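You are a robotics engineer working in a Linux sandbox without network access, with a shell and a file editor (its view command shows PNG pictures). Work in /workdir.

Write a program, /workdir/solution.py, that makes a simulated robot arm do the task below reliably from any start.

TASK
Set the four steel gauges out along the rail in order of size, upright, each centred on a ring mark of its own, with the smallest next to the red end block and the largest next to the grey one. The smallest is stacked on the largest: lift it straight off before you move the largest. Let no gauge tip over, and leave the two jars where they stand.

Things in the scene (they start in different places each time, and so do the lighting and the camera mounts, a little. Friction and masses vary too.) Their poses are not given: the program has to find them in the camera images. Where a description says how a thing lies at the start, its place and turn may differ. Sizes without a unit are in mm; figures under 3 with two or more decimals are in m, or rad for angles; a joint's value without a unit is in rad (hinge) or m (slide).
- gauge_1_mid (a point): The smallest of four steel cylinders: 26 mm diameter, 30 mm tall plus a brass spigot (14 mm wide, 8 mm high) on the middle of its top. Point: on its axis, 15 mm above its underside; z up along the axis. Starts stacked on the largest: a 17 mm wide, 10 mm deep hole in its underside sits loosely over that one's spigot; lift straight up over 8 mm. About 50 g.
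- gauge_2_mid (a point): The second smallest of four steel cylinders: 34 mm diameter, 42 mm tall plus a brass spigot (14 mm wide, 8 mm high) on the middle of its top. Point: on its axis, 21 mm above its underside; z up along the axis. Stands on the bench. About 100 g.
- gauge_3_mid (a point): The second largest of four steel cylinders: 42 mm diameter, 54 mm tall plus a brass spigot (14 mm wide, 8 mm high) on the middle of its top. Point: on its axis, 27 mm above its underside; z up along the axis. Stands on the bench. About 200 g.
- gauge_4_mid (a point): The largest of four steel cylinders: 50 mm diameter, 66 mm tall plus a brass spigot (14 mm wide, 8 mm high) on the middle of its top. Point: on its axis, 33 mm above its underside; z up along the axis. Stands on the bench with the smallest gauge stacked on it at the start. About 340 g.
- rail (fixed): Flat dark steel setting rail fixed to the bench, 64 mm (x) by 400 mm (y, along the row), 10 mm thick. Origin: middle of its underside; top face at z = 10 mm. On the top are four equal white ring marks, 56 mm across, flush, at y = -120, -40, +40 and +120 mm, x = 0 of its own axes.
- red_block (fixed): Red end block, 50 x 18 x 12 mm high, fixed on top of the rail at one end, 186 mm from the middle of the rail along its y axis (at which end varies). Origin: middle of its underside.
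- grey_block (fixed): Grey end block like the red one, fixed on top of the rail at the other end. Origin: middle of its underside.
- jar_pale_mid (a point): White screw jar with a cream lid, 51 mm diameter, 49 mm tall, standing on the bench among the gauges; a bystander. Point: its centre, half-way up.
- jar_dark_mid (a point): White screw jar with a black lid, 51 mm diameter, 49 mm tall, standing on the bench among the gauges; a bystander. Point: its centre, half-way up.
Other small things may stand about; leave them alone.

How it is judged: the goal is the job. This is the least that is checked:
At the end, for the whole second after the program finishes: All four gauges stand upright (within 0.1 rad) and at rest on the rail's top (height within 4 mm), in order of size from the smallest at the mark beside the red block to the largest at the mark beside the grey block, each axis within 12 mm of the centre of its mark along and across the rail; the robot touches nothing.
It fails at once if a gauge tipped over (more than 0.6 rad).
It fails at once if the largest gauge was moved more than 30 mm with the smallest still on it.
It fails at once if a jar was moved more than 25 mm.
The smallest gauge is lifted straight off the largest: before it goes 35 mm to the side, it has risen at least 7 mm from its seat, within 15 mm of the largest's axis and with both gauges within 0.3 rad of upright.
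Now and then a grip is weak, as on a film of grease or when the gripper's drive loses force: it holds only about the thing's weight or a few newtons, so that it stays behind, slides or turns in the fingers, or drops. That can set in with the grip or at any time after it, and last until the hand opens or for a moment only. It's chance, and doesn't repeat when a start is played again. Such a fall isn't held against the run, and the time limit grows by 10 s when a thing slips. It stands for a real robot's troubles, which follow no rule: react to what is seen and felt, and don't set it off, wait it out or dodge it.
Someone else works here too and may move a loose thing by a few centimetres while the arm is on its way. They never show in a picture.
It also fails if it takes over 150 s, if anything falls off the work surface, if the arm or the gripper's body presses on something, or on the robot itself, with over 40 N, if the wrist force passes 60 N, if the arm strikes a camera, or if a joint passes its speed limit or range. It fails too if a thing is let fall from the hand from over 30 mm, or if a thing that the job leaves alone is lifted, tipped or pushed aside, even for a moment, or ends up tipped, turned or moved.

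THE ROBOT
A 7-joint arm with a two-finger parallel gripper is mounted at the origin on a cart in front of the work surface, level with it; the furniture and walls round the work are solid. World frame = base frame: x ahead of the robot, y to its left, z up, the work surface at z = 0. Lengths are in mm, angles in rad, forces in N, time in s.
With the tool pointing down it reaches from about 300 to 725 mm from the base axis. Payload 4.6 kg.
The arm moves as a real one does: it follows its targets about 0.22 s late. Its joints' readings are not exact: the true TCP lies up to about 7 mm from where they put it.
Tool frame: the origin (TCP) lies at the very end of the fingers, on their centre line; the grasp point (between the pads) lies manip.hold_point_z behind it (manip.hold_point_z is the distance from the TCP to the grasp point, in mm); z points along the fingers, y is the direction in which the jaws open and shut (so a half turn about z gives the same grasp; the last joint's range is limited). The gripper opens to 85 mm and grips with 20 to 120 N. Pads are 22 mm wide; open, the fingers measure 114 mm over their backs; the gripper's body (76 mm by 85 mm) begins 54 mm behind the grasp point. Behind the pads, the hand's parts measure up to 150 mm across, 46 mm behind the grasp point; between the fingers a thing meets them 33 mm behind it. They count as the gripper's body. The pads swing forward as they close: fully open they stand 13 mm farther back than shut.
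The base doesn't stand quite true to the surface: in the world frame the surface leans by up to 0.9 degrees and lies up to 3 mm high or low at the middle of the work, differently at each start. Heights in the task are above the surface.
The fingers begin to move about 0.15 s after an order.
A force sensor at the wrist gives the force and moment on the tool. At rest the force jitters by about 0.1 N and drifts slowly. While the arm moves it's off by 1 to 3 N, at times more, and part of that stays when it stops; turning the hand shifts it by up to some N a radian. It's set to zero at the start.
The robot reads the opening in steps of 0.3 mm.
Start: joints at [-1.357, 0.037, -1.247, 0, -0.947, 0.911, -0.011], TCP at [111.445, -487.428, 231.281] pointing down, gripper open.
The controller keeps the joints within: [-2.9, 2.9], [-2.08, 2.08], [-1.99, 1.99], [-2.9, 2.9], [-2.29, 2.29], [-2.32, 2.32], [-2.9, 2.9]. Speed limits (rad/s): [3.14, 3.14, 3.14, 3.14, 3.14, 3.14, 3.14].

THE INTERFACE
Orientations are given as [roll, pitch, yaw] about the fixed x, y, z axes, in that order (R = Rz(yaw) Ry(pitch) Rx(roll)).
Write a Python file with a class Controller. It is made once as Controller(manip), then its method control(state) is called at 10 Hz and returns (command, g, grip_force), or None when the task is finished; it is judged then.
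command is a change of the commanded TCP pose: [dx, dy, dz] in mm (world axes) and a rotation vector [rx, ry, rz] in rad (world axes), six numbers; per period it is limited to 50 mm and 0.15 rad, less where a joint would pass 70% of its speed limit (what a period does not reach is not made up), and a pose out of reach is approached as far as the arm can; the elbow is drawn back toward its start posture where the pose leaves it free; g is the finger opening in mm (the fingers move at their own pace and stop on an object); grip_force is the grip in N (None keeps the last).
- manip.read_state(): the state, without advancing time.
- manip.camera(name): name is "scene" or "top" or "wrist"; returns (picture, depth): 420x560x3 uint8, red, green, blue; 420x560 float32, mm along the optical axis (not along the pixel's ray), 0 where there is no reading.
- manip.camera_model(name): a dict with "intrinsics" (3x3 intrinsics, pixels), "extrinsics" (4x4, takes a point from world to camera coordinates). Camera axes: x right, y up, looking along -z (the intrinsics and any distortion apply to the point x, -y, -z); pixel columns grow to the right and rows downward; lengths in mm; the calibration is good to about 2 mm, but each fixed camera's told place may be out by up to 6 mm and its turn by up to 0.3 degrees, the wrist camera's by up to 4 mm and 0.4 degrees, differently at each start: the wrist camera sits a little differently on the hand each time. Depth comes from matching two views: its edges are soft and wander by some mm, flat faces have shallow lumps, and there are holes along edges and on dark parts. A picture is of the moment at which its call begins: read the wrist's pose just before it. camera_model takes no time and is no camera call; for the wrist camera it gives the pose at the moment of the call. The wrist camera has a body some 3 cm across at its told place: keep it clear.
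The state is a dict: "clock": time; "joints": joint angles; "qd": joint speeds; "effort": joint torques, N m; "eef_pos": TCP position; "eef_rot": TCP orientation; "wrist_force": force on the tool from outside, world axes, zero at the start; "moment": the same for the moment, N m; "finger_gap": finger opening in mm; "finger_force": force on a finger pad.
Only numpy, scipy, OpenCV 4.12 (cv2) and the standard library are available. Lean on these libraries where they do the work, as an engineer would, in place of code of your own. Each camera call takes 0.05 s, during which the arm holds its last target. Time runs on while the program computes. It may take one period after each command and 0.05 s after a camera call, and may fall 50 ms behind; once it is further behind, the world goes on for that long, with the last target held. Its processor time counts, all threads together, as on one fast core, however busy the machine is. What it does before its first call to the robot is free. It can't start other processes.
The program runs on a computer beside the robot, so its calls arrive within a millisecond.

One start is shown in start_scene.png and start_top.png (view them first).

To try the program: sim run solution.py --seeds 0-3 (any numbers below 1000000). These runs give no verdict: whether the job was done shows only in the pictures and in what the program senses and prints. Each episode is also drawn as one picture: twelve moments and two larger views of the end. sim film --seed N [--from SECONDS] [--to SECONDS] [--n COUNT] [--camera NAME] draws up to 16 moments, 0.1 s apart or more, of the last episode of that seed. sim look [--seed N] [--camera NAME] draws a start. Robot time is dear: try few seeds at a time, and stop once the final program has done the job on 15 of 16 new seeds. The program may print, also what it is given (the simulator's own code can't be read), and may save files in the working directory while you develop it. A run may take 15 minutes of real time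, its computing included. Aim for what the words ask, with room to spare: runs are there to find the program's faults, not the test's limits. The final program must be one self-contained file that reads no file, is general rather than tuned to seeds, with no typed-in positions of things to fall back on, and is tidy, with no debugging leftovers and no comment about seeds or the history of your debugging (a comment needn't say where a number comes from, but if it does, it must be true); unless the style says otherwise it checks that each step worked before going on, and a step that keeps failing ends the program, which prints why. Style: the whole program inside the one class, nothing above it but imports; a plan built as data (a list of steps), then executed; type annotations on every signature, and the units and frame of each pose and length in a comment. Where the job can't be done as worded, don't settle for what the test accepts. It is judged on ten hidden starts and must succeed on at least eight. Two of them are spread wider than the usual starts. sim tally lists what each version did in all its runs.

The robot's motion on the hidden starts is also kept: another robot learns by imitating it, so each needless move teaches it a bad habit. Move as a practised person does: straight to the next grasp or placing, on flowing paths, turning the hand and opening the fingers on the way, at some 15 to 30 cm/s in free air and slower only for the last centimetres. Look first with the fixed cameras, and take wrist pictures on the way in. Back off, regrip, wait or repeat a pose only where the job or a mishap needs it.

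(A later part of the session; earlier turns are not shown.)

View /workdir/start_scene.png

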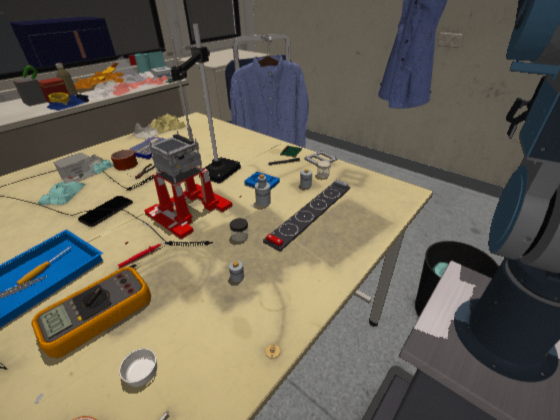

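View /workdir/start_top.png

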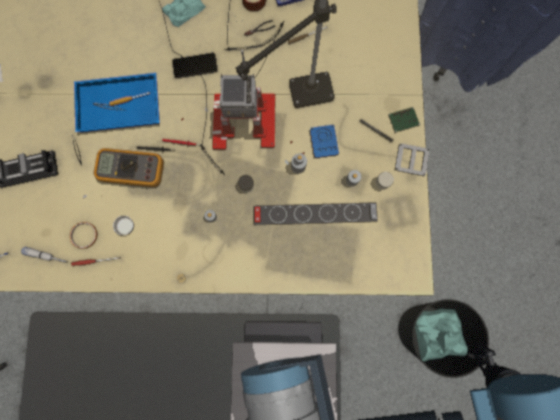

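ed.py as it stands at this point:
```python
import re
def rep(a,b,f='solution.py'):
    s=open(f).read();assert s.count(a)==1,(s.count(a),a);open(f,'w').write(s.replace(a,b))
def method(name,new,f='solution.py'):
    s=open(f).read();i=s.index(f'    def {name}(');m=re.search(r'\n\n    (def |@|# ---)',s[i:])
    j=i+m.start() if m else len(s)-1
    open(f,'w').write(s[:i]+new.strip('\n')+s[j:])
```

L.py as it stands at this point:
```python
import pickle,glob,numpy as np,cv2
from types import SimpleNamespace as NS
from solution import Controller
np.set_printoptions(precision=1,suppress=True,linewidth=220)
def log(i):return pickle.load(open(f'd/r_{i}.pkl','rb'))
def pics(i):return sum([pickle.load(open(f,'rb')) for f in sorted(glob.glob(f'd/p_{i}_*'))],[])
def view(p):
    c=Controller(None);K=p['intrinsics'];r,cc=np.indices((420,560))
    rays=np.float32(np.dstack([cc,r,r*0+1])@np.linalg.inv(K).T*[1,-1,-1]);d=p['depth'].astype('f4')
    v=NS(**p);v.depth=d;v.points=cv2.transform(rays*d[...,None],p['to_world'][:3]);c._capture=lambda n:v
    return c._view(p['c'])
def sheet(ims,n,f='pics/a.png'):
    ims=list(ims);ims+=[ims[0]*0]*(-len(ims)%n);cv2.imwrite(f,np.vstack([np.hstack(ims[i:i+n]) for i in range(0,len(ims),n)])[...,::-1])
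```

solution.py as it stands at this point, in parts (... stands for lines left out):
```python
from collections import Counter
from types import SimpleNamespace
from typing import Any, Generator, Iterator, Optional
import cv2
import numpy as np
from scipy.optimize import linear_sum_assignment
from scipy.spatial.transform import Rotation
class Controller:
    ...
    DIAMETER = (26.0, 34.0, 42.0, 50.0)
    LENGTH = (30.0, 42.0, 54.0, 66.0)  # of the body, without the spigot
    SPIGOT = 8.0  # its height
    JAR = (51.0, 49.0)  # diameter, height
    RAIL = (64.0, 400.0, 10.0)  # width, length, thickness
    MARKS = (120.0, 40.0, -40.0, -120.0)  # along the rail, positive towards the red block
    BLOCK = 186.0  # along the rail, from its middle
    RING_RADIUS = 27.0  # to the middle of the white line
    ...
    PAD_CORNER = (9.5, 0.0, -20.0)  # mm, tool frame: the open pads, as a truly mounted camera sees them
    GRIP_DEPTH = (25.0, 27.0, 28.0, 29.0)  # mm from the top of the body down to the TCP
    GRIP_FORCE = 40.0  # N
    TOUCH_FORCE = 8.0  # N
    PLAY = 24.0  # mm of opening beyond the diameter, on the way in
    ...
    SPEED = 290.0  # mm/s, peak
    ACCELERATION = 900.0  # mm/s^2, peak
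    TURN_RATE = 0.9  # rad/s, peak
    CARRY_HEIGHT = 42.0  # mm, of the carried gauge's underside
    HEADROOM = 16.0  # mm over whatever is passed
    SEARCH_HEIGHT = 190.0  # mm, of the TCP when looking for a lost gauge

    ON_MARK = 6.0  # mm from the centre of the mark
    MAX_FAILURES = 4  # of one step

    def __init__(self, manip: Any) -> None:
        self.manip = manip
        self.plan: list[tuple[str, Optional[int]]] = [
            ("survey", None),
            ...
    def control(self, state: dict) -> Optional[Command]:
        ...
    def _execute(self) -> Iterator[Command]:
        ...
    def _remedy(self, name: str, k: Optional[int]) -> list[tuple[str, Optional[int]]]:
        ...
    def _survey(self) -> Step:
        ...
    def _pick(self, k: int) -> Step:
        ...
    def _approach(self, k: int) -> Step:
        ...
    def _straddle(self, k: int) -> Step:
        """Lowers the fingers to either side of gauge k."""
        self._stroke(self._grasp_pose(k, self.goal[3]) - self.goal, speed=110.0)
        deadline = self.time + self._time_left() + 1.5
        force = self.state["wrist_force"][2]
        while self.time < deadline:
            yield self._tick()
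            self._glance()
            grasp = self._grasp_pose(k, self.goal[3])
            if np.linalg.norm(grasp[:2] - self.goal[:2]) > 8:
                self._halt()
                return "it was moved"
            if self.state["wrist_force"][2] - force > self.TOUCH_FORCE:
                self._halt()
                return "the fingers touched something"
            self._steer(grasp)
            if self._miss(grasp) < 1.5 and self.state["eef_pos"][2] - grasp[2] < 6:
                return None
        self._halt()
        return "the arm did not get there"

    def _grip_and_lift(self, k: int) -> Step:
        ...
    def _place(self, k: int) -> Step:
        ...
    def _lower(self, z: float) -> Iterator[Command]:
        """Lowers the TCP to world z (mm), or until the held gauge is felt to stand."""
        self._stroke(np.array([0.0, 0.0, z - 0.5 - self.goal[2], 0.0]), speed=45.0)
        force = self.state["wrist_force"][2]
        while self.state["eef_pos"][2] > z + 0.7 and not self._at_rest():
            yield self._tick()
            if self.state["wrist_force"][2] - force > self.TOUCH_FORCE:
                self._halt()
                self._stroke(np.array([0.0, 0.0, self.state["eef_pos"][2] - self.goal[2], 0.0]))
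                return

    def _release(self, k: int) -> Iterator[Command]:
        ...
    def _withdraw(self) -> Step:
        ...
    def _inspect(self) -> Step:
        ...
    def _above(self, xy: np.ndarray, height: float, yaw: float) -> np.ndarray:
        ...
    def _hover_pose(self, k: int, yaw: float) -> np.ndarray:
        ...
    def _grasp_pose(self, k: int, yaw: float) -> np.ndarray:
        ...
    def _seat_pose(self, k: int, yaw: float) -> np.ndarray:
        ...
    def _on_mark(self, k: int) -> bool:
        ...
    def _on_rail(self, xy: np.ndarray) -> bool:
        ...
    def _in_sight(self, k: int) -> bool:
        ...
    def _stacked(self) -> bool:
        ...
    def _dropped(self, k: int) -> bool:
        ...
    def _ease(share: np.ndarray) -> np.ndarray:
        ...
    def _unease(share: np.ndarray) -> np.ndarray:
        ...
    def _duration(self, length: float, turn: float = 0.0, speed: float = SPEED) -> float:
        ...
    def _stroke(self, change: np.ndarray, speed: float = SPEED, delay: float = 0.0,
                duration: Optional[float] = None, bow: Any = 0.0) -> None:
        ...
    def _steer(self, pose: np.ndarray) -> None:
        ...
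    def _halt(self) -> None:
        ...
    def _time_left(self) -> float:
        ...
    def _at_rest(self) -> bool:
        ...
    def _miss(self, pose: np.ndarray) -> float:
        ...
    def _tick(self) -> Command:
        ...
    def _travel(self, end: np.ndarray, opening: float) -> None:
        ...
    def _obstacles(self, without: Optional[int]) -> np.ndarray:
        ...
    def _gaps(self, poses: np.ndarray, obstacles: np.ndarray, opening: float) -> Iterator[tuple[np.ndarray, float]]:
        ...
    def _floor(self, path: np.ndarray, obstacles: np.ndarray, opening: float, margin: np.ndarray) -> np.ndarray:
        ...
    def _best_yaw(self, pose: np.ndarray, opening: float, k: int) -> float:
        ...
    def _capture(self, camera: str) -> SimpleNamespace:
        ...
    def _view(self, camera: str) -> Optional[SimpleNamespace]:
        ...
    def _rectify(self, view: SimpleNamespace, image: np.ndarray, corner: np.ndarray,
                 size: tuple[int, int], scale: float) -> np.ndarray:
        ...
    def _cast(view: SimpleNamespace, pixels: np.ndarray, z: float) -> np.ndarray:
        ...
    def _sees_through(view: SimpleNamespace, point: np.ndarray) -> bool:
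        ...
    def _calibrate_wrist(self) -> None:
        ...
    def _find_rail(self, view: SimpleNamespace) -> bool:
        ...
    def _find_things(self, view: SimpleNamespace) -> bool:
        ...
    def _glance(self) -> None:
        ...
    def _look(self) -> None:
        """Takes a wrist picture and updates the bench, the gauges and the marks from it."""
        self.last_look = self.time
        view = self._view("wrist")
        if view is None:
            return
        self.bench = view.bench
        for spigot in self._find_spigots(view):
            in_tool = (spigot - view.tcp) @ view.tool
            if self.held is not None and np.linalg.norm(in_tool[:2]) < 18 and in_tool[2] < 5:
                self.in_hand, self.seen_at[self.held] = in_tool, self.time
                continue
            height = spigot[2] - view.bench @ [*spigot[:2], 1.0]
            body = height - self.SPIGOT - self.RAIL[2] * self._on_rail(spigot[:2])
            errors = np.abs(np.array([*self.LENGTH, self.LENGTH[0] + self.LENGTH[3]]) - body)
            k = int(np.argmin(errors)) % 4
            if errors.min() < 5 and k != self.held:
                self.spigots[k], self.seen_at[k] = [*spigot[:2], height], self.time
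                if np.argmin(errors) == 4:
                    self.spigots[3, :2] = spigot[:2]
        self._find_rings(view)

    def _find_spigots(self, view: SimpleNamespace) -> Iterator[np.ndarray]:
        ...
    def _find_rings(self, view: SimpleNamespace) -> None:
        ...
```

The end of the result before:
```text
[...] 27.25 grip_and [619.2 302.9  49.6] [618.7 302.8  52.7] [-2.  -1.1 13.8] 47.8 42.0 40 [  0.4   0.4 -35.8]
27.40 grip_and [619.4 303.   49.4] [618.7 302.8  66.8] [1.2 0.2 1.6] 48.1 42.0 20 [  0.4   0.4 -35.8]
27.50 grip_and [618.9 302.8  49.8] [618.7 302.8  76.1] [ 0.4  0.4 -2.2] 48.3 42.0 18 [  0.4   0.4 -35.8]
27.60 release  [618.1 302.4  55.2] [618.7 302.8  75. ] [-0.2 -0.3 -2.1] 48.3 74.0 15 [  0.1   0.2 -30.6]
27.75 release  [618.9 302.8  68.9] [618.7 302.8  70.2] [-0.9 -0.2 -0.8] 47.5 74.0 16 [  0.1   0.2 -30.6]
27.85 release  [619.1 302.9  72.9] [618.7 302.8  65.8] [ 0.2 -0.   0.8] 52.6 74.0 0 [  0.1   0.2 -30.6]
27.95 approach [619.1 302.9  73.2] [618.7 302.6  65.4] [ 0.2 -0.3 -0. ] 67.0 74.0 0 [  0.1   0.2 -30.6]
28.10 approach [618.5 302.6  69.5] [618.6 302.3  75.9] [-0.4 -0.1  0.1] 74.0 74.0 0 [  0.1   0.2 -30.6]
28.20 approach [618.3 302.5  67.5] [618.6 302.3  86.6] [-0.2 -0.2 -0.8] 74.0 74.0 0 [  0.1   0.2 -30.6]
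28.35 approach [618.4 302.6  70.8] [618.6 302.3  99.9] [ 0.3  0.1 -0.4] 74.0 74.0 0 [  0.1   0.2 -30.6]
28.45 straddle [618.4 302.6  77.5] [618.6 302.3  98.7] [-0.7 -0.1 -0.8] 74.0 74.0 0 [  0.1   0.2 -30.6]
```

```bash
cd /workdir; cat > e2.py <<'E'
from ed import *
rep('''            if errors.min() < 5 and k != self.held:
                self.spigots[k], self.seen_at[k] = [*spigot[:2], height], self.time
                if np.argmin(errors) == 4:
                    self.spigots[3, :2] = spigot[:2]
''','''            if errors.min() > 5 or k == self.held:
                continue
            self.seen_at[k] = self.time
            # A distant glimpse does not overrule the close look at a gauge that was set down.
            if (not self._on_mark(k) or np.linalg.norm(in_tool[:2]) < 50
                    or np.linalg.norm(spigot[:2] - self.spigots[k, :2]) > 12):
                self.spigots[k] = [*spigot[:2], height]
            if np.argmin(errors) == 4:
                self.spigots[3, :2] = spigot[:2]
''')
rep("- grasp[2] < 6:","- grasp[2] < 10:")
rep("self._miss(grasp) < 1.5","self._miss(grasp) < 2")
rep("> z + 0.7 and","> z + 1.2 and")
rep("ON_MARK = 6.0","ON_MARK = 7.0")
E
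python3 e2.py; rm d/p_*; python3 mk.py; sim run dev.py --seeds 8-15 | grep -v "drawn\|cpu\|printed"
```

```text
seed 8: stopped at 14.70 s: the force at the wrist passed 60 N (14.7 s)
  peaks (forces smoothed over 0.04 s; joint_speed as a share of its limit): {'wrist_N': 60.62, 'joint_speed': 0.37}; upsets: ['gauge_2 was moved 16 mm at 10.9 s']
    5d2eb6 mount [-0.9 -1.2  0.9] marks [ 470.8   -1.5  458.3  -80.5  445.7 -159.5  433.2 -238.5] sp [ 615.7 -259.6  521.4  187.3  699.5   44.3] 455 2
     grip (0,) 4.8 [710.9  50.4 104.6] yaw -1.35 hand [ -0.4  -0.  -28. ] gap 45.4 it stayed behind
    6.0 s, pick gauge 1: it stayed behind
     grip (0,) 6.5 [711.4  50.5 104.6] yaw -1.35 hand [ -0.3   0.1 -32.3] gap 23.5 None
     place (0,) 9.4 err [ 0.4 -0.   0.3] yaw -1.35 hand [ -0.3   0.1 -32.2] [1 1 1 1] None
     grip (1,) 12.2 [ 629.6 -247.8   50.4] yaw -1.35 hand [ -0.9   0.  -34.3] gap 31.5 None
seed 9: ran (27.55 s)
  peaks (forces smoothed over 0.04 s; joint_speed as a share of its limit): {'wrist_N': 16.97, 'joint_speed': 0.28}; upsets: ['gauge_2 was moved 22 mm at 9.5 s']
    70324c mount [ 0.9  1.4 -1.1] marks [ 487.5  123.3  495.8   43.8  504.2  -35.8  512.5 -115.3] sp [ 686.2   97.9  567.2  112.5  609.5 -199.7] 469 2
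     grip (0,) 3.9 [ 610.3 -205.2  103.5] yaw -1.35 hand [ -0.3   0.3 -27.3] gap 45.1 it stayed behind
    5.0 s, pick gauge 1: it stayed behind
     grip (0,) 5.5 [ 610.3 -205.   103.6] yaw -1.35 hand [  0.4   0.3 -27.6] gap 45.1 it stayed behind
    6.6 s, pick gauge 1: it stayed behind
     grip (0,) 7.1 [ 610.3 -205.1  103.6] yaw -1.35 hand [  0.4   0.2 -32. ] gap 23.5 None
     place (0,) 10.6 err [ 0.6 -1.1 -0.3] yaw -0.76 hand [  0.4   0.2 -31.9] [0 1 1 1] None
     grip (1,) 12.8 [662.9  89.5  49.8] yaw -0.76 hand [ -0.8   0.2 -33.8] gap 31.5 None
     place (1,) 15.5 err [ 0.3 -0.4 -0.4] yaw -0.76 hand [ -0.9   0.2 -33.8] [0 1 1 1] None
     grip (2,) 17.5 [567.2 117.7  61.6] yaw -0.76 hand [ -0.5   0.4 -35.4] gap 39.5 None
     place (2,) 20.3 err [-0.3  0.4 -0.3] yaw -0.76 hand [ -0.3   0.3 -35.5] [0 1 1 1] None
     grip (3,) 22.6 [ 609.9 -205.9   73.7] yaw -0.76 hand [ -2.3   0.4 -35.7] gap 47.5 None
     place (3,) 25.1 err [ 0.  -0.2 -0.3] yaw -0.76 hand [ -2.    0.3 -35.7] [0 1 1 1] None
    All four gauges stand on their marks.
seed 10: ran (27.7 s)
  peaks (forces smoothed over 0.04 s; joint_speed as a share of its limit): {'wrist_N': 14.79, 'joint_speed': 0.29}
    442b81 mount [-1.7 -2.3  1.9] marks [497.7 -87.8 501.9  -7.9 506.1  71.9 510.3 151.8] sp [662.6 202.9 602.4 380.7 623.4  -8.5] 429 2
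     grip (0,) 4.5 [632.8  -8.1 103.7] yaw -1.35 hand [ -0.5   0.1 -32.1] gap 23.5 None
     place (0,) 7.4 err [ 0.8 -0.1 -0.1] yaw -1.35 hand [ -0.4   0.1 -32.2] [1 1 1 1] None
     grip (1,) 10.6 [668.3 205.2  49.9] yaw -1.35 hand [ -0.2   0.  -34.1] gap 31.5 None
     place (1,) 13.6 err [ 0.4  0.2 -0.2] yaw -1.35 hand [ -0.3   0.1 -34.1] [1 1 1 1] None
     grip (2,) 16.8 [607.4 384.9  61.9] yaw -1.74 hand [ -0.1   0.  -35. ] gap 39.5 None
     place (2,) 20.4 err [ 0.2 -0.1 -0.2] yaw -1.74 hand [ -0.2   0.  -34.9] [1 1 1 1] None
     grip (3,) 22.5 [633.3  -8.   73.8] yaw -1.74 hand [ -0.2   0.  -36. ] gap 47.5 None
     place (3,) 25.3 err [ 0.5 -0.4 -0.3] yaw -1.74 hand [ -0.2   0.  -36. ] [1 1 1 1] None
    All four gauges stand on their marks.
seed 11: ran (26.7 s)
  peaks (forces smoothed over 0.04 s; joint_speed as a share of its limit): {'wrist_N': 18.31, 'joint_speed': 0.32}
    212e70 mount [-3.   1.1  2.6] marks [476.5 163.3 468.2  83.8 459.8   4.2 451.5 -75.3] sp [483.2 354.  629.3  -9.5 653.2 117.4] 492 2
     grip (0,) 5.1 [673.3 121.7 104.6] yaw -1.35 hand [ -0.4   0.4 -31.9] gap 23.5 None
     place (0,) 8.0 err [ 0.2 -0.4  0.2] yaw -1.35 hand [ -0.5   0.4 -31.8] [1 1 1 1] None
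     grip (1,) 10.5 [496.9 359.9  50.2] yaw -1.35 hand [ -0.1   0.4 -34.5] gap 31.5 None
     place (1,) 13.7 err [0.1 0.3 0.3] yaw -1.35 hand [ -0.2   0.4 -34.5] [1 1 1 1] None
     grip (2,) 15.9 [644.1  -8.5  62.3] yaw -1.35 hand [ -1.    0.4 -35.6] gap 39.5 None
     place (2,) 18.8 err [ 0.4 -0.2  0.3] yaw -1.35 hand [ -1.    0.4 -35.6] [1 1 1 1] None
     grip (3,) 21.1 [673.6 121.8  74.4] yaw -1.35 hand [ -0.5   0.4 -36. ] gap 47.5 None
     place (3,) 24.3 err [0.3 0.2 0.4] yaw -1.35 hand [ -0.4   0.4 -36.1] [1 1 1 1] None
    All four gauges stand on their marks.
seed 12: ran (32.05 s)
  peaks (forces smoothed over 0.04 s; joint_speed as a share of its limit): {'wrist_N': 16.83, 'joint_speed': 0.33}
    14282d mount [ 1.7 -0.1 -1.1] marks [437.2  13.5 449.7  92.5 462.3 171.5 474.8 250.5] sp [ 593.6 -295.5  682.9  127.1  548.8  411.1] 464 2
     grip (0,) 5.8 [554.1 417.5 104.2] yaw -1.35 hand [ -0.    0.2 -31.7] gap 23.5 None
     place (0,) 9.8 err [0.2 0.1 0. ] yaw -1.35 hand [ -0.    0.2 -31.8] [1 1 1 1] None
     grip (1,) 12.7 [ 599.7 -301.4   50.2] yaw -1.35 hand [ -0.6   0.2 -34. ] gap 31.5 None
     place (1,) 16.4 err [ 0.3 -0.7  0.2] yaw -1.35 hand [ -0.6   0.2 -34.1] [1 1 1 1] None
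     grip (2,) 18.8 [688.  127.2  62.1] yaw -1.35 hand [ -0.3   0.3 -35. ] gap 39.5 None
     place (2,) 21.6 err [ 0.6 -0.4  0.1] yaw -1.35 hand [ -0.3   0.3 -35. ] [1 1 1 1] None
     grip (3,) 24.2 [554.4 417.3  74.1] yaw -1.35 hand [ -0.    0.3 -35.6] gap 47.5 None
     place (3,) 25.5 err [ 67.2 145.5 -10. ] yaw -1.35 hand [ -0.1   0.3 -35.6] [1 1 1 1] it slipped out of the fingers
    25.5 s, place gauge 4: it slipped out of the fingers
     grip (3,) 26.9 [541.5 403.7  74.1] yaw -1.35 hand [ -0.1   0.3 -35.8] gap 47.5 None
     place (3,) 29.6 err [0.3 0.3 0.1] yaw -1.35 hand [ -0.1   0.3 -35.7] [1 1 1 1] None
    All four gauges stand on their marks.
seed 13: ran (26.9 s)
  peaks (forces smoothed over 0.04 s; joint_speed as a share of its limit): {'wrist_N': 19.03, 'joint_speed': 0.33}; upsets: ['gauge_2 was moved 32 mm at 3.6 s']
    c44257 mount [ 0.7  2.  -1.2] marks [451.5  36.7 459.8 116.2 468.2 195.8 476.5 275.3] sp [607.6 163.6 609.2 -41.6 675.2 217.2] 443 2
     grip (0,) 5.6 [679.8 222.8 103.7] yaw -1.35 hand [ -0.2   0.1 -31.6] gap 23.5 None
     place (0,) 8.8 err [-0.1  0.1 -0.2] yaw -1.35 hand [ -0.2   0.1 -31.6] [1 1 1 1] None
     grip (1,) 11.1 [592.4 136.2  49.8] yaw -1.35 hand [ -0.5   0.2 -33.9] gap 31.5 None
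     place (1,) 13.6 err [ 0.2 -0.4 -0.1] yaw -1.35 hand [ -0.5   0.2 -33.9] [1 1 1 1] None
     grip (2,) 16.0 [611.3 -43.   61.9] yaw -1.35 hand [ -0.5   0.2 -34.6] gap 39.5 None
     place (2,) 19.3 err [ 0.2 -0.5 -0.2] yaw -1.35 hand [ -0.4   0.2 -34.7] [1 1 1 1] None
     grip (3,) 21.6 [679.6 222.9  73.9] yaw -1.35 hand [ -0.4   0.2 -35.6] gap 47.5 None
     place (3,) 24.5 err [ 0.2 -0.5 -0.2] yaw -1.35 hand [ -0.5   0.2 -35.6] [1 1 1 1] None
    All four gauges stand on their marks.
seed 14: ran (26.65 s)
  peaks (forces smoothed over 0.04 s; joint_speed as a share of its limit): {'wrist_N': 16.22, 'joint_speed': 0.34}
    e6a06c mount [-1.1  1.1  0.1] marks [ 421.2   98.5  433.7   19.5  446.3  -59.5  458.8 -138.5] sp [ 677.1   88.6  482.7 -338.9  581.5 -237.3] 478 2
     grip (0,) 3.6 [ 592.2 -250.4  103.8] yaw -1.35 hand [ -0.5   0.2 -32.6] gap 23.5 None
     place (0,) 7.3 err [ 0.3 -1.5 -0.1] yaw -1.35 hand [ -0.7   0.2 -32.6] [0 1 1 1] None
     grip (1,) 9.8 [687.6  86.7  49.9] yaw -1.35 hand [ -0.4   0.3 -34. ] gap 31.5 None
     place (1,) 12.8 err [ 0.5 -0.1 -0.1] yaw -1.35 hand [ -0.4   0.3 -34.1] [0 1 1 1] None
     grip (2,) 15.8 [ 489.4 -349.3   61.9] yaw -1.35 hand [ -0.7   0.1 -34.8] gap 39.5 None
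     place (2,) 19.2 err [-0.3 -0.7 -0.2] yaw -1.35 hand [ -0.7   0.1 -34.9] [0 1 1 1] None
     grip (3,) 21.6 [ 592.5 -250.7   73.8] yaw -1.35 hand [ -0.5   0.2 -35.8] gap 47.5 None
     place (3,) 24.2 err [ 0.6 -0.3 -0.2] yaw -1.35 hand [ -0.6   0.2 -35.8] [0 1 1 1] None
    All four gauges stand on their marks.
seed 15: ran (30.95 s)
  peaks (forces smoothed over 0.04 s; joint_speed as a share of its limit): {'wrist_N': 18.25, 'joint_speed': 0.32}
    48498d mount [ 1.5 -3.6 -1.7] marks [ 544.9   53.4  528.3  -24.9  511.7 -103.1  495.1 -181.4] sp [632.5  72.9 624.8 257.8 502.5 217.3] 467 2
     grip (0,) 4.8 [511.8 217.7 104.1] yaw -1.35 hand [ -0.4   0.3 -31.6] gap 23.5 None
     place (0,) 8.0 err [-0.3 -0.3 -0.1] yaw -2.13 hand [ -0.6   0.2 -30.4] [1 1 0 0] None
     grip (1,) 11.8 [640.2  69.8  49.8] yaw -0.56 hand [ -0.8   0.3 -34.1] gap 31.5 None
     place (1,) 14.3 err [-0.  -0.3 -0.1] yaw -0.56 hand [ -0.8   0.3 -34.1] [1 1 1 0] None
     grip (2,) 17.5 [632.6 256.9  61.9] yaw -0.56 hand [ -0.1   0.5 -35. ] gap 39.5 None
     place (2,) 21.2 err [ 0.4 -0.4 -0.1] yaw -0.95 hand [ -0.    0.5 -35. ] [1 1 1 1] None
     grip (3,) 24.4 [511.5 218.   74. ] yaw -0.95 hand [ -0.6   0.4 -35.9] gap 47.5 None
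     place (3,) 28.6 err [ 0.1  0.4 -0.1] yaw -0.95 hand [ -0.6   0.4 -35.8] [1 1 1 1] None
    All four gauges stand on their marks.
8 run
```

```bash
cd /workdir; sim film --seed 8 --from 13.2 --to 14.7 --n 12 --camera wrist; ls d | grep 5d2e; ls -t pics | head -3
```

```text
picture: /workdir/pics/part_0_8.png
part_0_8.png
film_33_15.png
film_33_14.png
```

View /workdir/pics/part_0_8.png

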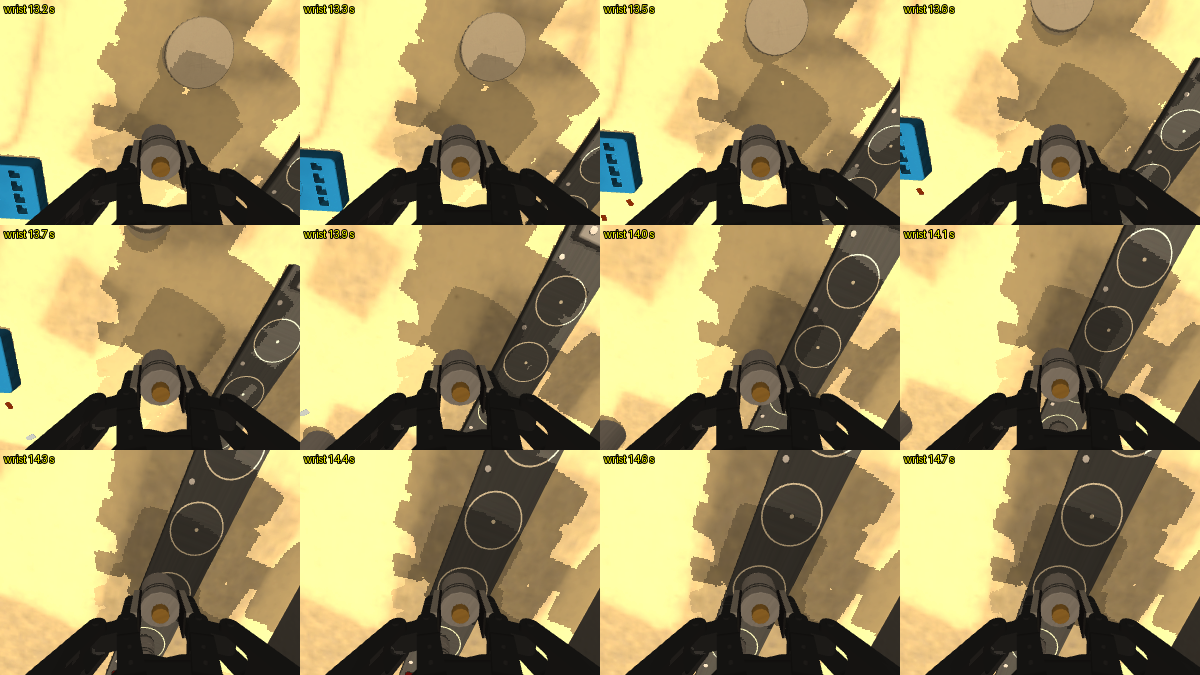

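```bash
cd /workdir; cat > v.py <<'E'
from L import *
import sys
for l in log(sys.argv[1]):
    if float(sys.argv[2])<l['clock']<float(sys.argv[3]):print('%.2f'%l['clock'],l['ph'][:8].ljust(8),l['eef_pos'],l['cmd'][:3],l['wrist_force'],'%.1f'%l['finger_gap'],l['op'],round(l['finger_force']),l['hand'])
E
cp v.py show.py; python3 show.py 70324c 3.9 8.2; echo; python3 show.py 14282d 24.5 27
cat > x1.py <<'E'
class Controller(Dev):
    GRIP_FORCE=20.0
    def __init__(s,m):
        super().__init__(m);s.plan=s.plan[:5]
    def _lower(s,z):
        s._stroke(np.array([0,0,z-7-s.goal[2],0.]),speed=45.)
        while not s._at_rest():
            yield s._tick()
            print(round(s.state['clock'],2),round(s.state['eef_pos'][2]-z,1),round(s.commanded[2]-z,1),s.state['wrist_force'],round(s.state['finger_force']))
E
python3 mk.py x1.py; sim run dev.py --seeds 8,14 | grep -v "drawn\|cpu\|printed"
```

```text
3.95 grip_and [ 610.6 -205.5   80.8] [ 610.6 -205.3   76.4] [-0.  -0.2 -0.4] 49.9 18.0 0 [0. 0. 0.]
4.05 grip_and [ 610.6 -205.5   78.5] [ 610.6 -205.3   76.4] [-0.1  0.2 -0.5] 44.1 18.0 0 [0. 0. 0.]
4.15 grip_and [ 610.7 -205.5   77.6] [ 610.6 -205.3   76.4] [0.1 0.3 0. ] 29.4 18.0 0 [0. 0. 0.]
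4.25 grip_and [ 610.8 -205.6   77.5] [ 610.6 -205.3   80.2] [-2.6  0.8 16.4] 23.5 18.0 40 [  0.   0. -33.]
4.35 grip_and [ 610.9 -205.6   77.5] [ 610.6 -205.3   88.7] [-3.6  1.2 16.8] 23.5 18.0 40 [ -0.3   0.3 -31.5]
4.50 grip_and [ 610.9 -205.6   78. ] [ 610.6 -205.3  100.7] [-0.1 -0.  -0.6] 24.6 18.0 4 [ -0.3   0.3 -31.5]
4.60 release  [ 610.4 -205.4   81.8] [ 610.6 -205.3  100.7] [-0.   0.1 -0.9] 24.8 50.0 1 [ -0.3   0.3 -27.3]
4.75 release  [ 610.8 -205.6   93.5] [ 610.6 -205.3  100.7] [ 0.1 -0.3 -0. ] 24.6 50.0 1 [ -0.3   0.3 -27.3]
4.85 release  [ 611.  -205.6   98. ] [ 610.6 -205.3  100.7] [-0.  -0.  -0.1] 30.4 50.0 0 [ -0.3   0.3 -27.3]
4.95 straddle [ 610.7 -205.5   99.6] [ 610.5 -205.2   96.9] [-0.2 -0.   0.2] 45.1 50.0 0 [ -0.3   0.3 -27.3]
5.10 straddle [ 610.6 -205.5  100.4] [ 610.3 -204.8   84.1] [ 0.1  0.1 -0.2] 49.9 50.0 0 [ -0.3   0.3 -27.3]
5.20 straddle [ 610.6 -205.4  100. ] [ 610.3 -204.6   77.4] [-0.4 -0.1  0.7] 49.9 50.0 0 [ -0.3   0.3 -27.3]
5.35 straddle [ 610.3 -205.1   91.4] [ 610.2 -204.5   76.1] [ 0.2  0.2 -0.3] 49.9 50.0 0 [ -0.3   0.3 -27.3]
5.45 grip_and [ 610.2 -204.9   85. ] [ 610.2 -204.5   76.1] [ 0.3  0.3 -0.3] 49.9 18.0 0 [ -0.3   0.3 -27.3]
5.60 grip_and [ 610.1 -204.7   78.9] [ 610.2 -204.5   76.1] [ 0.  -0.1 -0.1] 49.9 18.0 0 [ -0.3   0.3 -27.3]
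5.70 grip_and [ 610.2 -204.7   77.5] [ 610.2 -204.5   76.1] [ 0.1 -0.1 -0.2] 44.1 18.0 0 [ -0.3   0.3 -27.3]
5.80 grip_and [ 610.3 -204.7   76.9] [ 610.2 -204.5   76.1] [ 0.1 -0.1 -0.1] 29.4 18.0 0 [ -0.3   0.3 -27.3]
5.90 grip_and [ 610.3 -204.7   76.9] [ 610.2 -204.5   79.9] [-2.4  0.9 13.9] 23.5 18.0 41 [  0.   0. -33.]
6.00 grip_and [ 610.3 -204.7   76.9] [ 610.2 -204.5   88.4] [-2.6  0.5 13.5] 23.5 18.0 41 [  0.6   0.2 -32.1]
6.15 grip_and [ 610.5 -204.8   77.5] [ 610.2 -204.5  100.4] [ 0.1 -0.2 -0.8] 24.8 18.0 4 [  0.6   0.2 -32.1]
6.25 release  [ 610.1 -204.6   81.5] [ 610.2 -204.5  100.4] [-0.1  0.2 -1. ] 24.6 50.0 1 [  0.4   0.3 -27.6]
6.40 release  [ 610.5 -204.8   93.2] [ 610.2 -204.5  100.4] [-0.3  0.  -0.3] 24.6 50.0 2 [  0.4   0.3 -27.6]
6.50 release  [ 610.6 -204.8   97.7] [ 610.2 -204.5  100.4] [0.6 0.4 0.3] 30.4 50.0 0 [  0.4   0.3 -27.6]
6.60 straddle [ 610.4 -204.8   99.3] [ 610.2 -204.6   96.6] [-0.2 -0.1 -0.2] 45.1 50.0 0 [  0.4   0.3 -27.6]
6.75 straddle [ 610.3 -204.7  100.1] [ 610.2 -204.8   83.9] [-0.  -0.1 -0.5] 49.9 50.0 0 [  0.4   0.3 -27.6]
6.85 straddle [ 610.2 -204.7   99.7] [ 610.1 -204.8   77.3] [ 0.  -0.1  0.2] 49.9 50.0 0 [  0.4   0.3 -27.6]
7.00 straddle [ 610.2 -204.7   91.2] [ 610.1 -204.9   76.2] [-0.7 -0.   0. ] 49.9 50.0 0 [  0.4   0.3 -27.6]
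7.10 grip_and [ 610.1 -204.7   84.8] [ 610.1 -204.9   76.2] [ 0.1 -0.4 -0.6] 49.9 18.0 0 [  0.4   0.3 -27.6]
7.25 grip_and [ 610.  -204.7   78.9] [ 610.1 -204.9   76.2] [-0.2 -0.4 -0.7] 49.9 18.0 0 [  0.4   0.3 -27.6]
7.35 grip_and [ 610.2 -204.7   77.5] [ 610.1 -204.9   76.2] [-0.3  0.1 -0.1] 44.1 18.0 0 [  0.4   0.3 -27.6]
7.45 grip_and [ 610.2 -204.8   77. ] [ 610.1 -204.9   76.2] [-0.1 -0.   0.1] 29.4 18.0 0 [  0.4   0.3 -27.6]
7.55 grip_and [ 610.3 -204.8   76.9] [ 610.1 -204.9   80. ] [-2.9  1.3 14.3] 23.5 18.0 40 [  0.   0. -33.]
7.65 grip_and [ 610.3 -204.8   76.9] [ 610.1 -204.9   88.4] [-2.7  1.  13.9] 23.5 18.0 40 [  0.4   0.3 -32. ]
7.80 grip_and [ 610.5 -204.9   77.5] [ 610.1 -204.9  100.4] [ 0.1  0.1 -1.3] 23.5 18.0 39 [  0.4   0.3 -32. ]
7.90 grip_and [ 610.  -204.8   81.5] [ 610.1 -204.9  102.2] [ 0.   0.3 -1.5] 23.5 18.0 39 [  0.4   0.3 -32. ]
8.05 place    [ 610.4 -205.1   93.3] [ 609.  -201.9  102.2] [ 0.7 -0.1 -0.5] 23.5 18.0 39 [  0.4   0.2 -32. ]

24.55 grip_and [555.  417.4  42.3] [554.9 417.5  41.5] [-0.3  0.2  0.4] 53.7 42.0 0 [ -0.3   0.3 -35. ]
24.65 grip_and [555.2 417.6  42.5] [554.9 417.5  45.4] [-1.4 -1.3 13.1] 47.8 42.0 40 [  0.   0. -37.]
24.75 grip_and [555.2 417.6  42.5] [554.9 417.5  54.3] [-2.2 -1.6 13.5] 47.8 42.0 40 [  0.    0.3 -35.8]
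24.90 grip_and [555.1 417.5  42.8] [554.9 417.5  68.8] [-0.1  0.4 -3.4] 47.5 42.0 42 [  0.    0.3 -35.8]
25.00 place    [554.5 417.   46.7] [553.1 413.7  76.9] [-0.2  0.3 -4.2] 47.5 42.0 42 [ -0.    0.3 -35.6]
25.15 place    [555.  417.4  60.5] [544.9 395.8  85.6] [ 0.1  0.3 -2.9] 47.5 42.0 42 [ -0.    0.3 -35.6]
25.25 place    [554.1 416.3  68.6] [536.7 377.9  86.4] [ 0.1  1.6 -3.3] 47.5 42.0 42 [ -0.1   0.3 -35.6]
25.40 place    [548.7 404.7  80.7] [522.  345.8  86.4] [ 0.2  0.5 -1.7] 47.0 42.0 29 [ -0.1   0.3 -35.6]
25.50 approach [544.  393.4  85.1] [523.2 349.7  89.8] [-0.9  0.8  1. ] 41.9 42.0 0 [ -0.1   0.3 -35.6]
25.65 approach [531.4 365.3  87.9] [528.4 365.8  97.9] [-0.5 -0.4  0.9] 41.9 74.0 0 [ -0.1   0.3 -35.6]
25.75 approach [526.7 355.9  89.6] [532.8 379.5  98.4] [-0.7 -1.3 -0.5] 41.9 74.0 0 [ -0.1   0.3 -35.6]
25.90 approach [527.2 359.8  94.5] [538.7 398.   97.9] [-0.9 -0.1 -0.1] 55.3 74.0 0 [ -0.1   0.3 -35.6]
26.00 straddle [529.8 368.1  97. ] [541.4 404.   92.6] [-0.2 -0.6 -0.2] 69.7 74.0 0 [ -0.1   0.3 -35.6]
26.15 straddle [535.7 386.4  98.1] [542.  403.8  79.6] [0.7 0.2 0.8] 74.0 74.0 0 [ -0.1   0.3 -35.6]
26.25 straddle [538.5 395.1  96.2] [542.  403.8  69. ] [-0.5  0.8  1.4] 74.0 74.0 0 [ -0.1   0.3 -35.6]
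26.40 straddle [540.4 400.9  86.3] [542.  403.8  53.2] [-1.5  0.3 -0.6] 74.0 74.0 0 [ -0.1   0.3 -35.6]
26.50 straddle [541.9 402.8  79.4] [542.  403.8  45.3] [-0.3  0.2  0.7] 74.0 74.0 0 [ -0.1   0.3 -35.6]
26.65 straddle [542.1 403.4  63.4] [542.  403.8  41.2] [-0.1  0.   0.7] 74.0 74.0 0 [ -0.1   0.3 -35.6]
26.75 straddle [542.  403.4  54.8] [542.  403.8  41.2] [-0.1  0.  -0. ] 74.0 74.0 0 [ -0.1   0.3 -35.6]
26.90 grip_and [542.  403.5  45.9] [542.  403.8  41.2] [-0.2 -0.3  0.2] 74.0 42.0 0 [ -0.1   0.3 -35.6]
seed 8: stopped at 7.74 s: the force at the wrist passed 60 N (7.74 s)
  peaks (forces smoothed over 0.04 s; joint_speed as a share of its limit): {'wrist_N': 60.77, 'joint_speed': 0.37}
    e638a0 mount [-0.9 -1.2  0.9] marks [ 470.8   -1.5  458.3  -80.5  445.7 -159.5  433.2 -238.5] sp [ 615.7 -259.6  521.4  187.3  699.5   44.3] 455 2
     grip (0,) 4.8 [710.9  50.4 104.6] yaw -1.35 hand [ -0.5  -0.  -32.5] gap 24.3 None
    6.9 51.8 23.0 [-1.3 -0.1  0. ] 12
    7.0 39.0 8.0 [0.4 0.6 0.1] 12
    7.1 25.4 3.5 [-0.7  0.9 -0.6] 12
    7.2 14.5 -0.9 [-1.   0.2 -0.6] 12
    7.3 7.0 -4.5 [ 0.4  0.1 -1.1] 12
    7.4 1.6 -6.7 [-0.6  0.  -0.8] 12
    7.5 -1.0 -7.0 [-11.4   2.6  53.4] 26
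    7.6 -1.6 -7.0 [-10.1   0.6  53.7] 26
    7.7 -2.1 -7.0 [-10.1   0.7  57.2] 27
seed 14: ran (15.2 s)
  peaks (forces smoothed over 0.04 s; joint_speed as a share of its limit): {'wrist_N': 57.11, 'joint_speed': 0.34}
    042e0c mount [-1.1  1.1  0.1] marks [ 421.2   98.5  433.7   19.5  446.3  -59.5  458.8 -138.5] sp [ 677.1   88.6  482.7 -338.9  581.5 -237.3] 478 2
     grip (0,) 3.6 [ 592.2 -250.4  103.8] yaw -1.35 hand [ -0.5   0.2 -32.7] gap 24.3 None
    6.4 48.4 20.8 [-0.   0.6 -0.8] 20
    6.5 35.7 7.9 [ 0.   0.5 -0.5] 20
    6.6 23.3 3.5 [-0.5  0.2 -0.5] 20
    6.7 13.2 -0.9 [ 0.1  0.8 -0.4] 20
    6.8 6.3 -4.5 [ 0.3 -0.1 -1.3] 20
    6.9 1.1 -6.7 [-0.2  0.3 -1. ] 20
    7.0 -0.9 -7.0 [-6.2 -1.  42.9] 26
    7.1 -2.3 -7.0 [-7.3 -1.3 48.9] 27
    7.2 -3.1 -7.0 [-4.  -0.9 46.5] 28
    7.3 -3.1 -7.0 [-8.2 -2.1 57.5] 29
    7.4 -3.4 -7.0 [-6.7 -1.3 51.6] 29
    7.5 -3.5 -7.0 [-6.2 -1.2 51.6] 29
     place (0,) 7.8 err [ 2.9 -1.  -0.2] yaw -1.35 hand [ -0.6   0.2 -32.7] [0 1 1 1] None
     grip (1,) 10.3 [687.6  86.6  49.9] yaw -1.35 hand [ -0.3   0.3 -34.1] gap 32.0 None
    12.35 36.8 17.5 [-0.1  1.  -0.5] 20
    12.45 30.0 9.9 [-0.3 -0.2 -1.1] 20
    12.55 21.2 5.7 [-0.  -0.7 -2.3] 20
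    12.65 14.0 1.3 [-0.5 -0.5 -0.9] 20
    12.75 8.0 -2.8 [ 0.4  0.2 -1.4] 20
    12.85 3.2 -5.8 [ 0.5  0.4 -0.8] 20
    12.95 0.3 -7.0 [-8.7  1.  44.7] 24
    13.05 -1.1 -7.0 [-6.2  0.6 43.9] 25
    13.15 -2.4 -7.0 [-6.1  0.6 48.7] 26
    13.25 -2.9 -7.0 [-6.9  0.5 50.6] 27
    13.35 -3.0 -7.0 [-9.4  0.6 56.5] 27
    13.45 -3.2 -7.0 [-5.9  0.4 48.4] 27
    13.55 -3.3 -7.0 [-7.9  0.4 52.1] 27
     place (1,) 13.8 err [ 2.4  0.3 -0.2] yaw -1.35 hand [ -0.3   0.3 -34.1] [0 1 1 1] None
    All four gauges stand on their marks.
2 run
```

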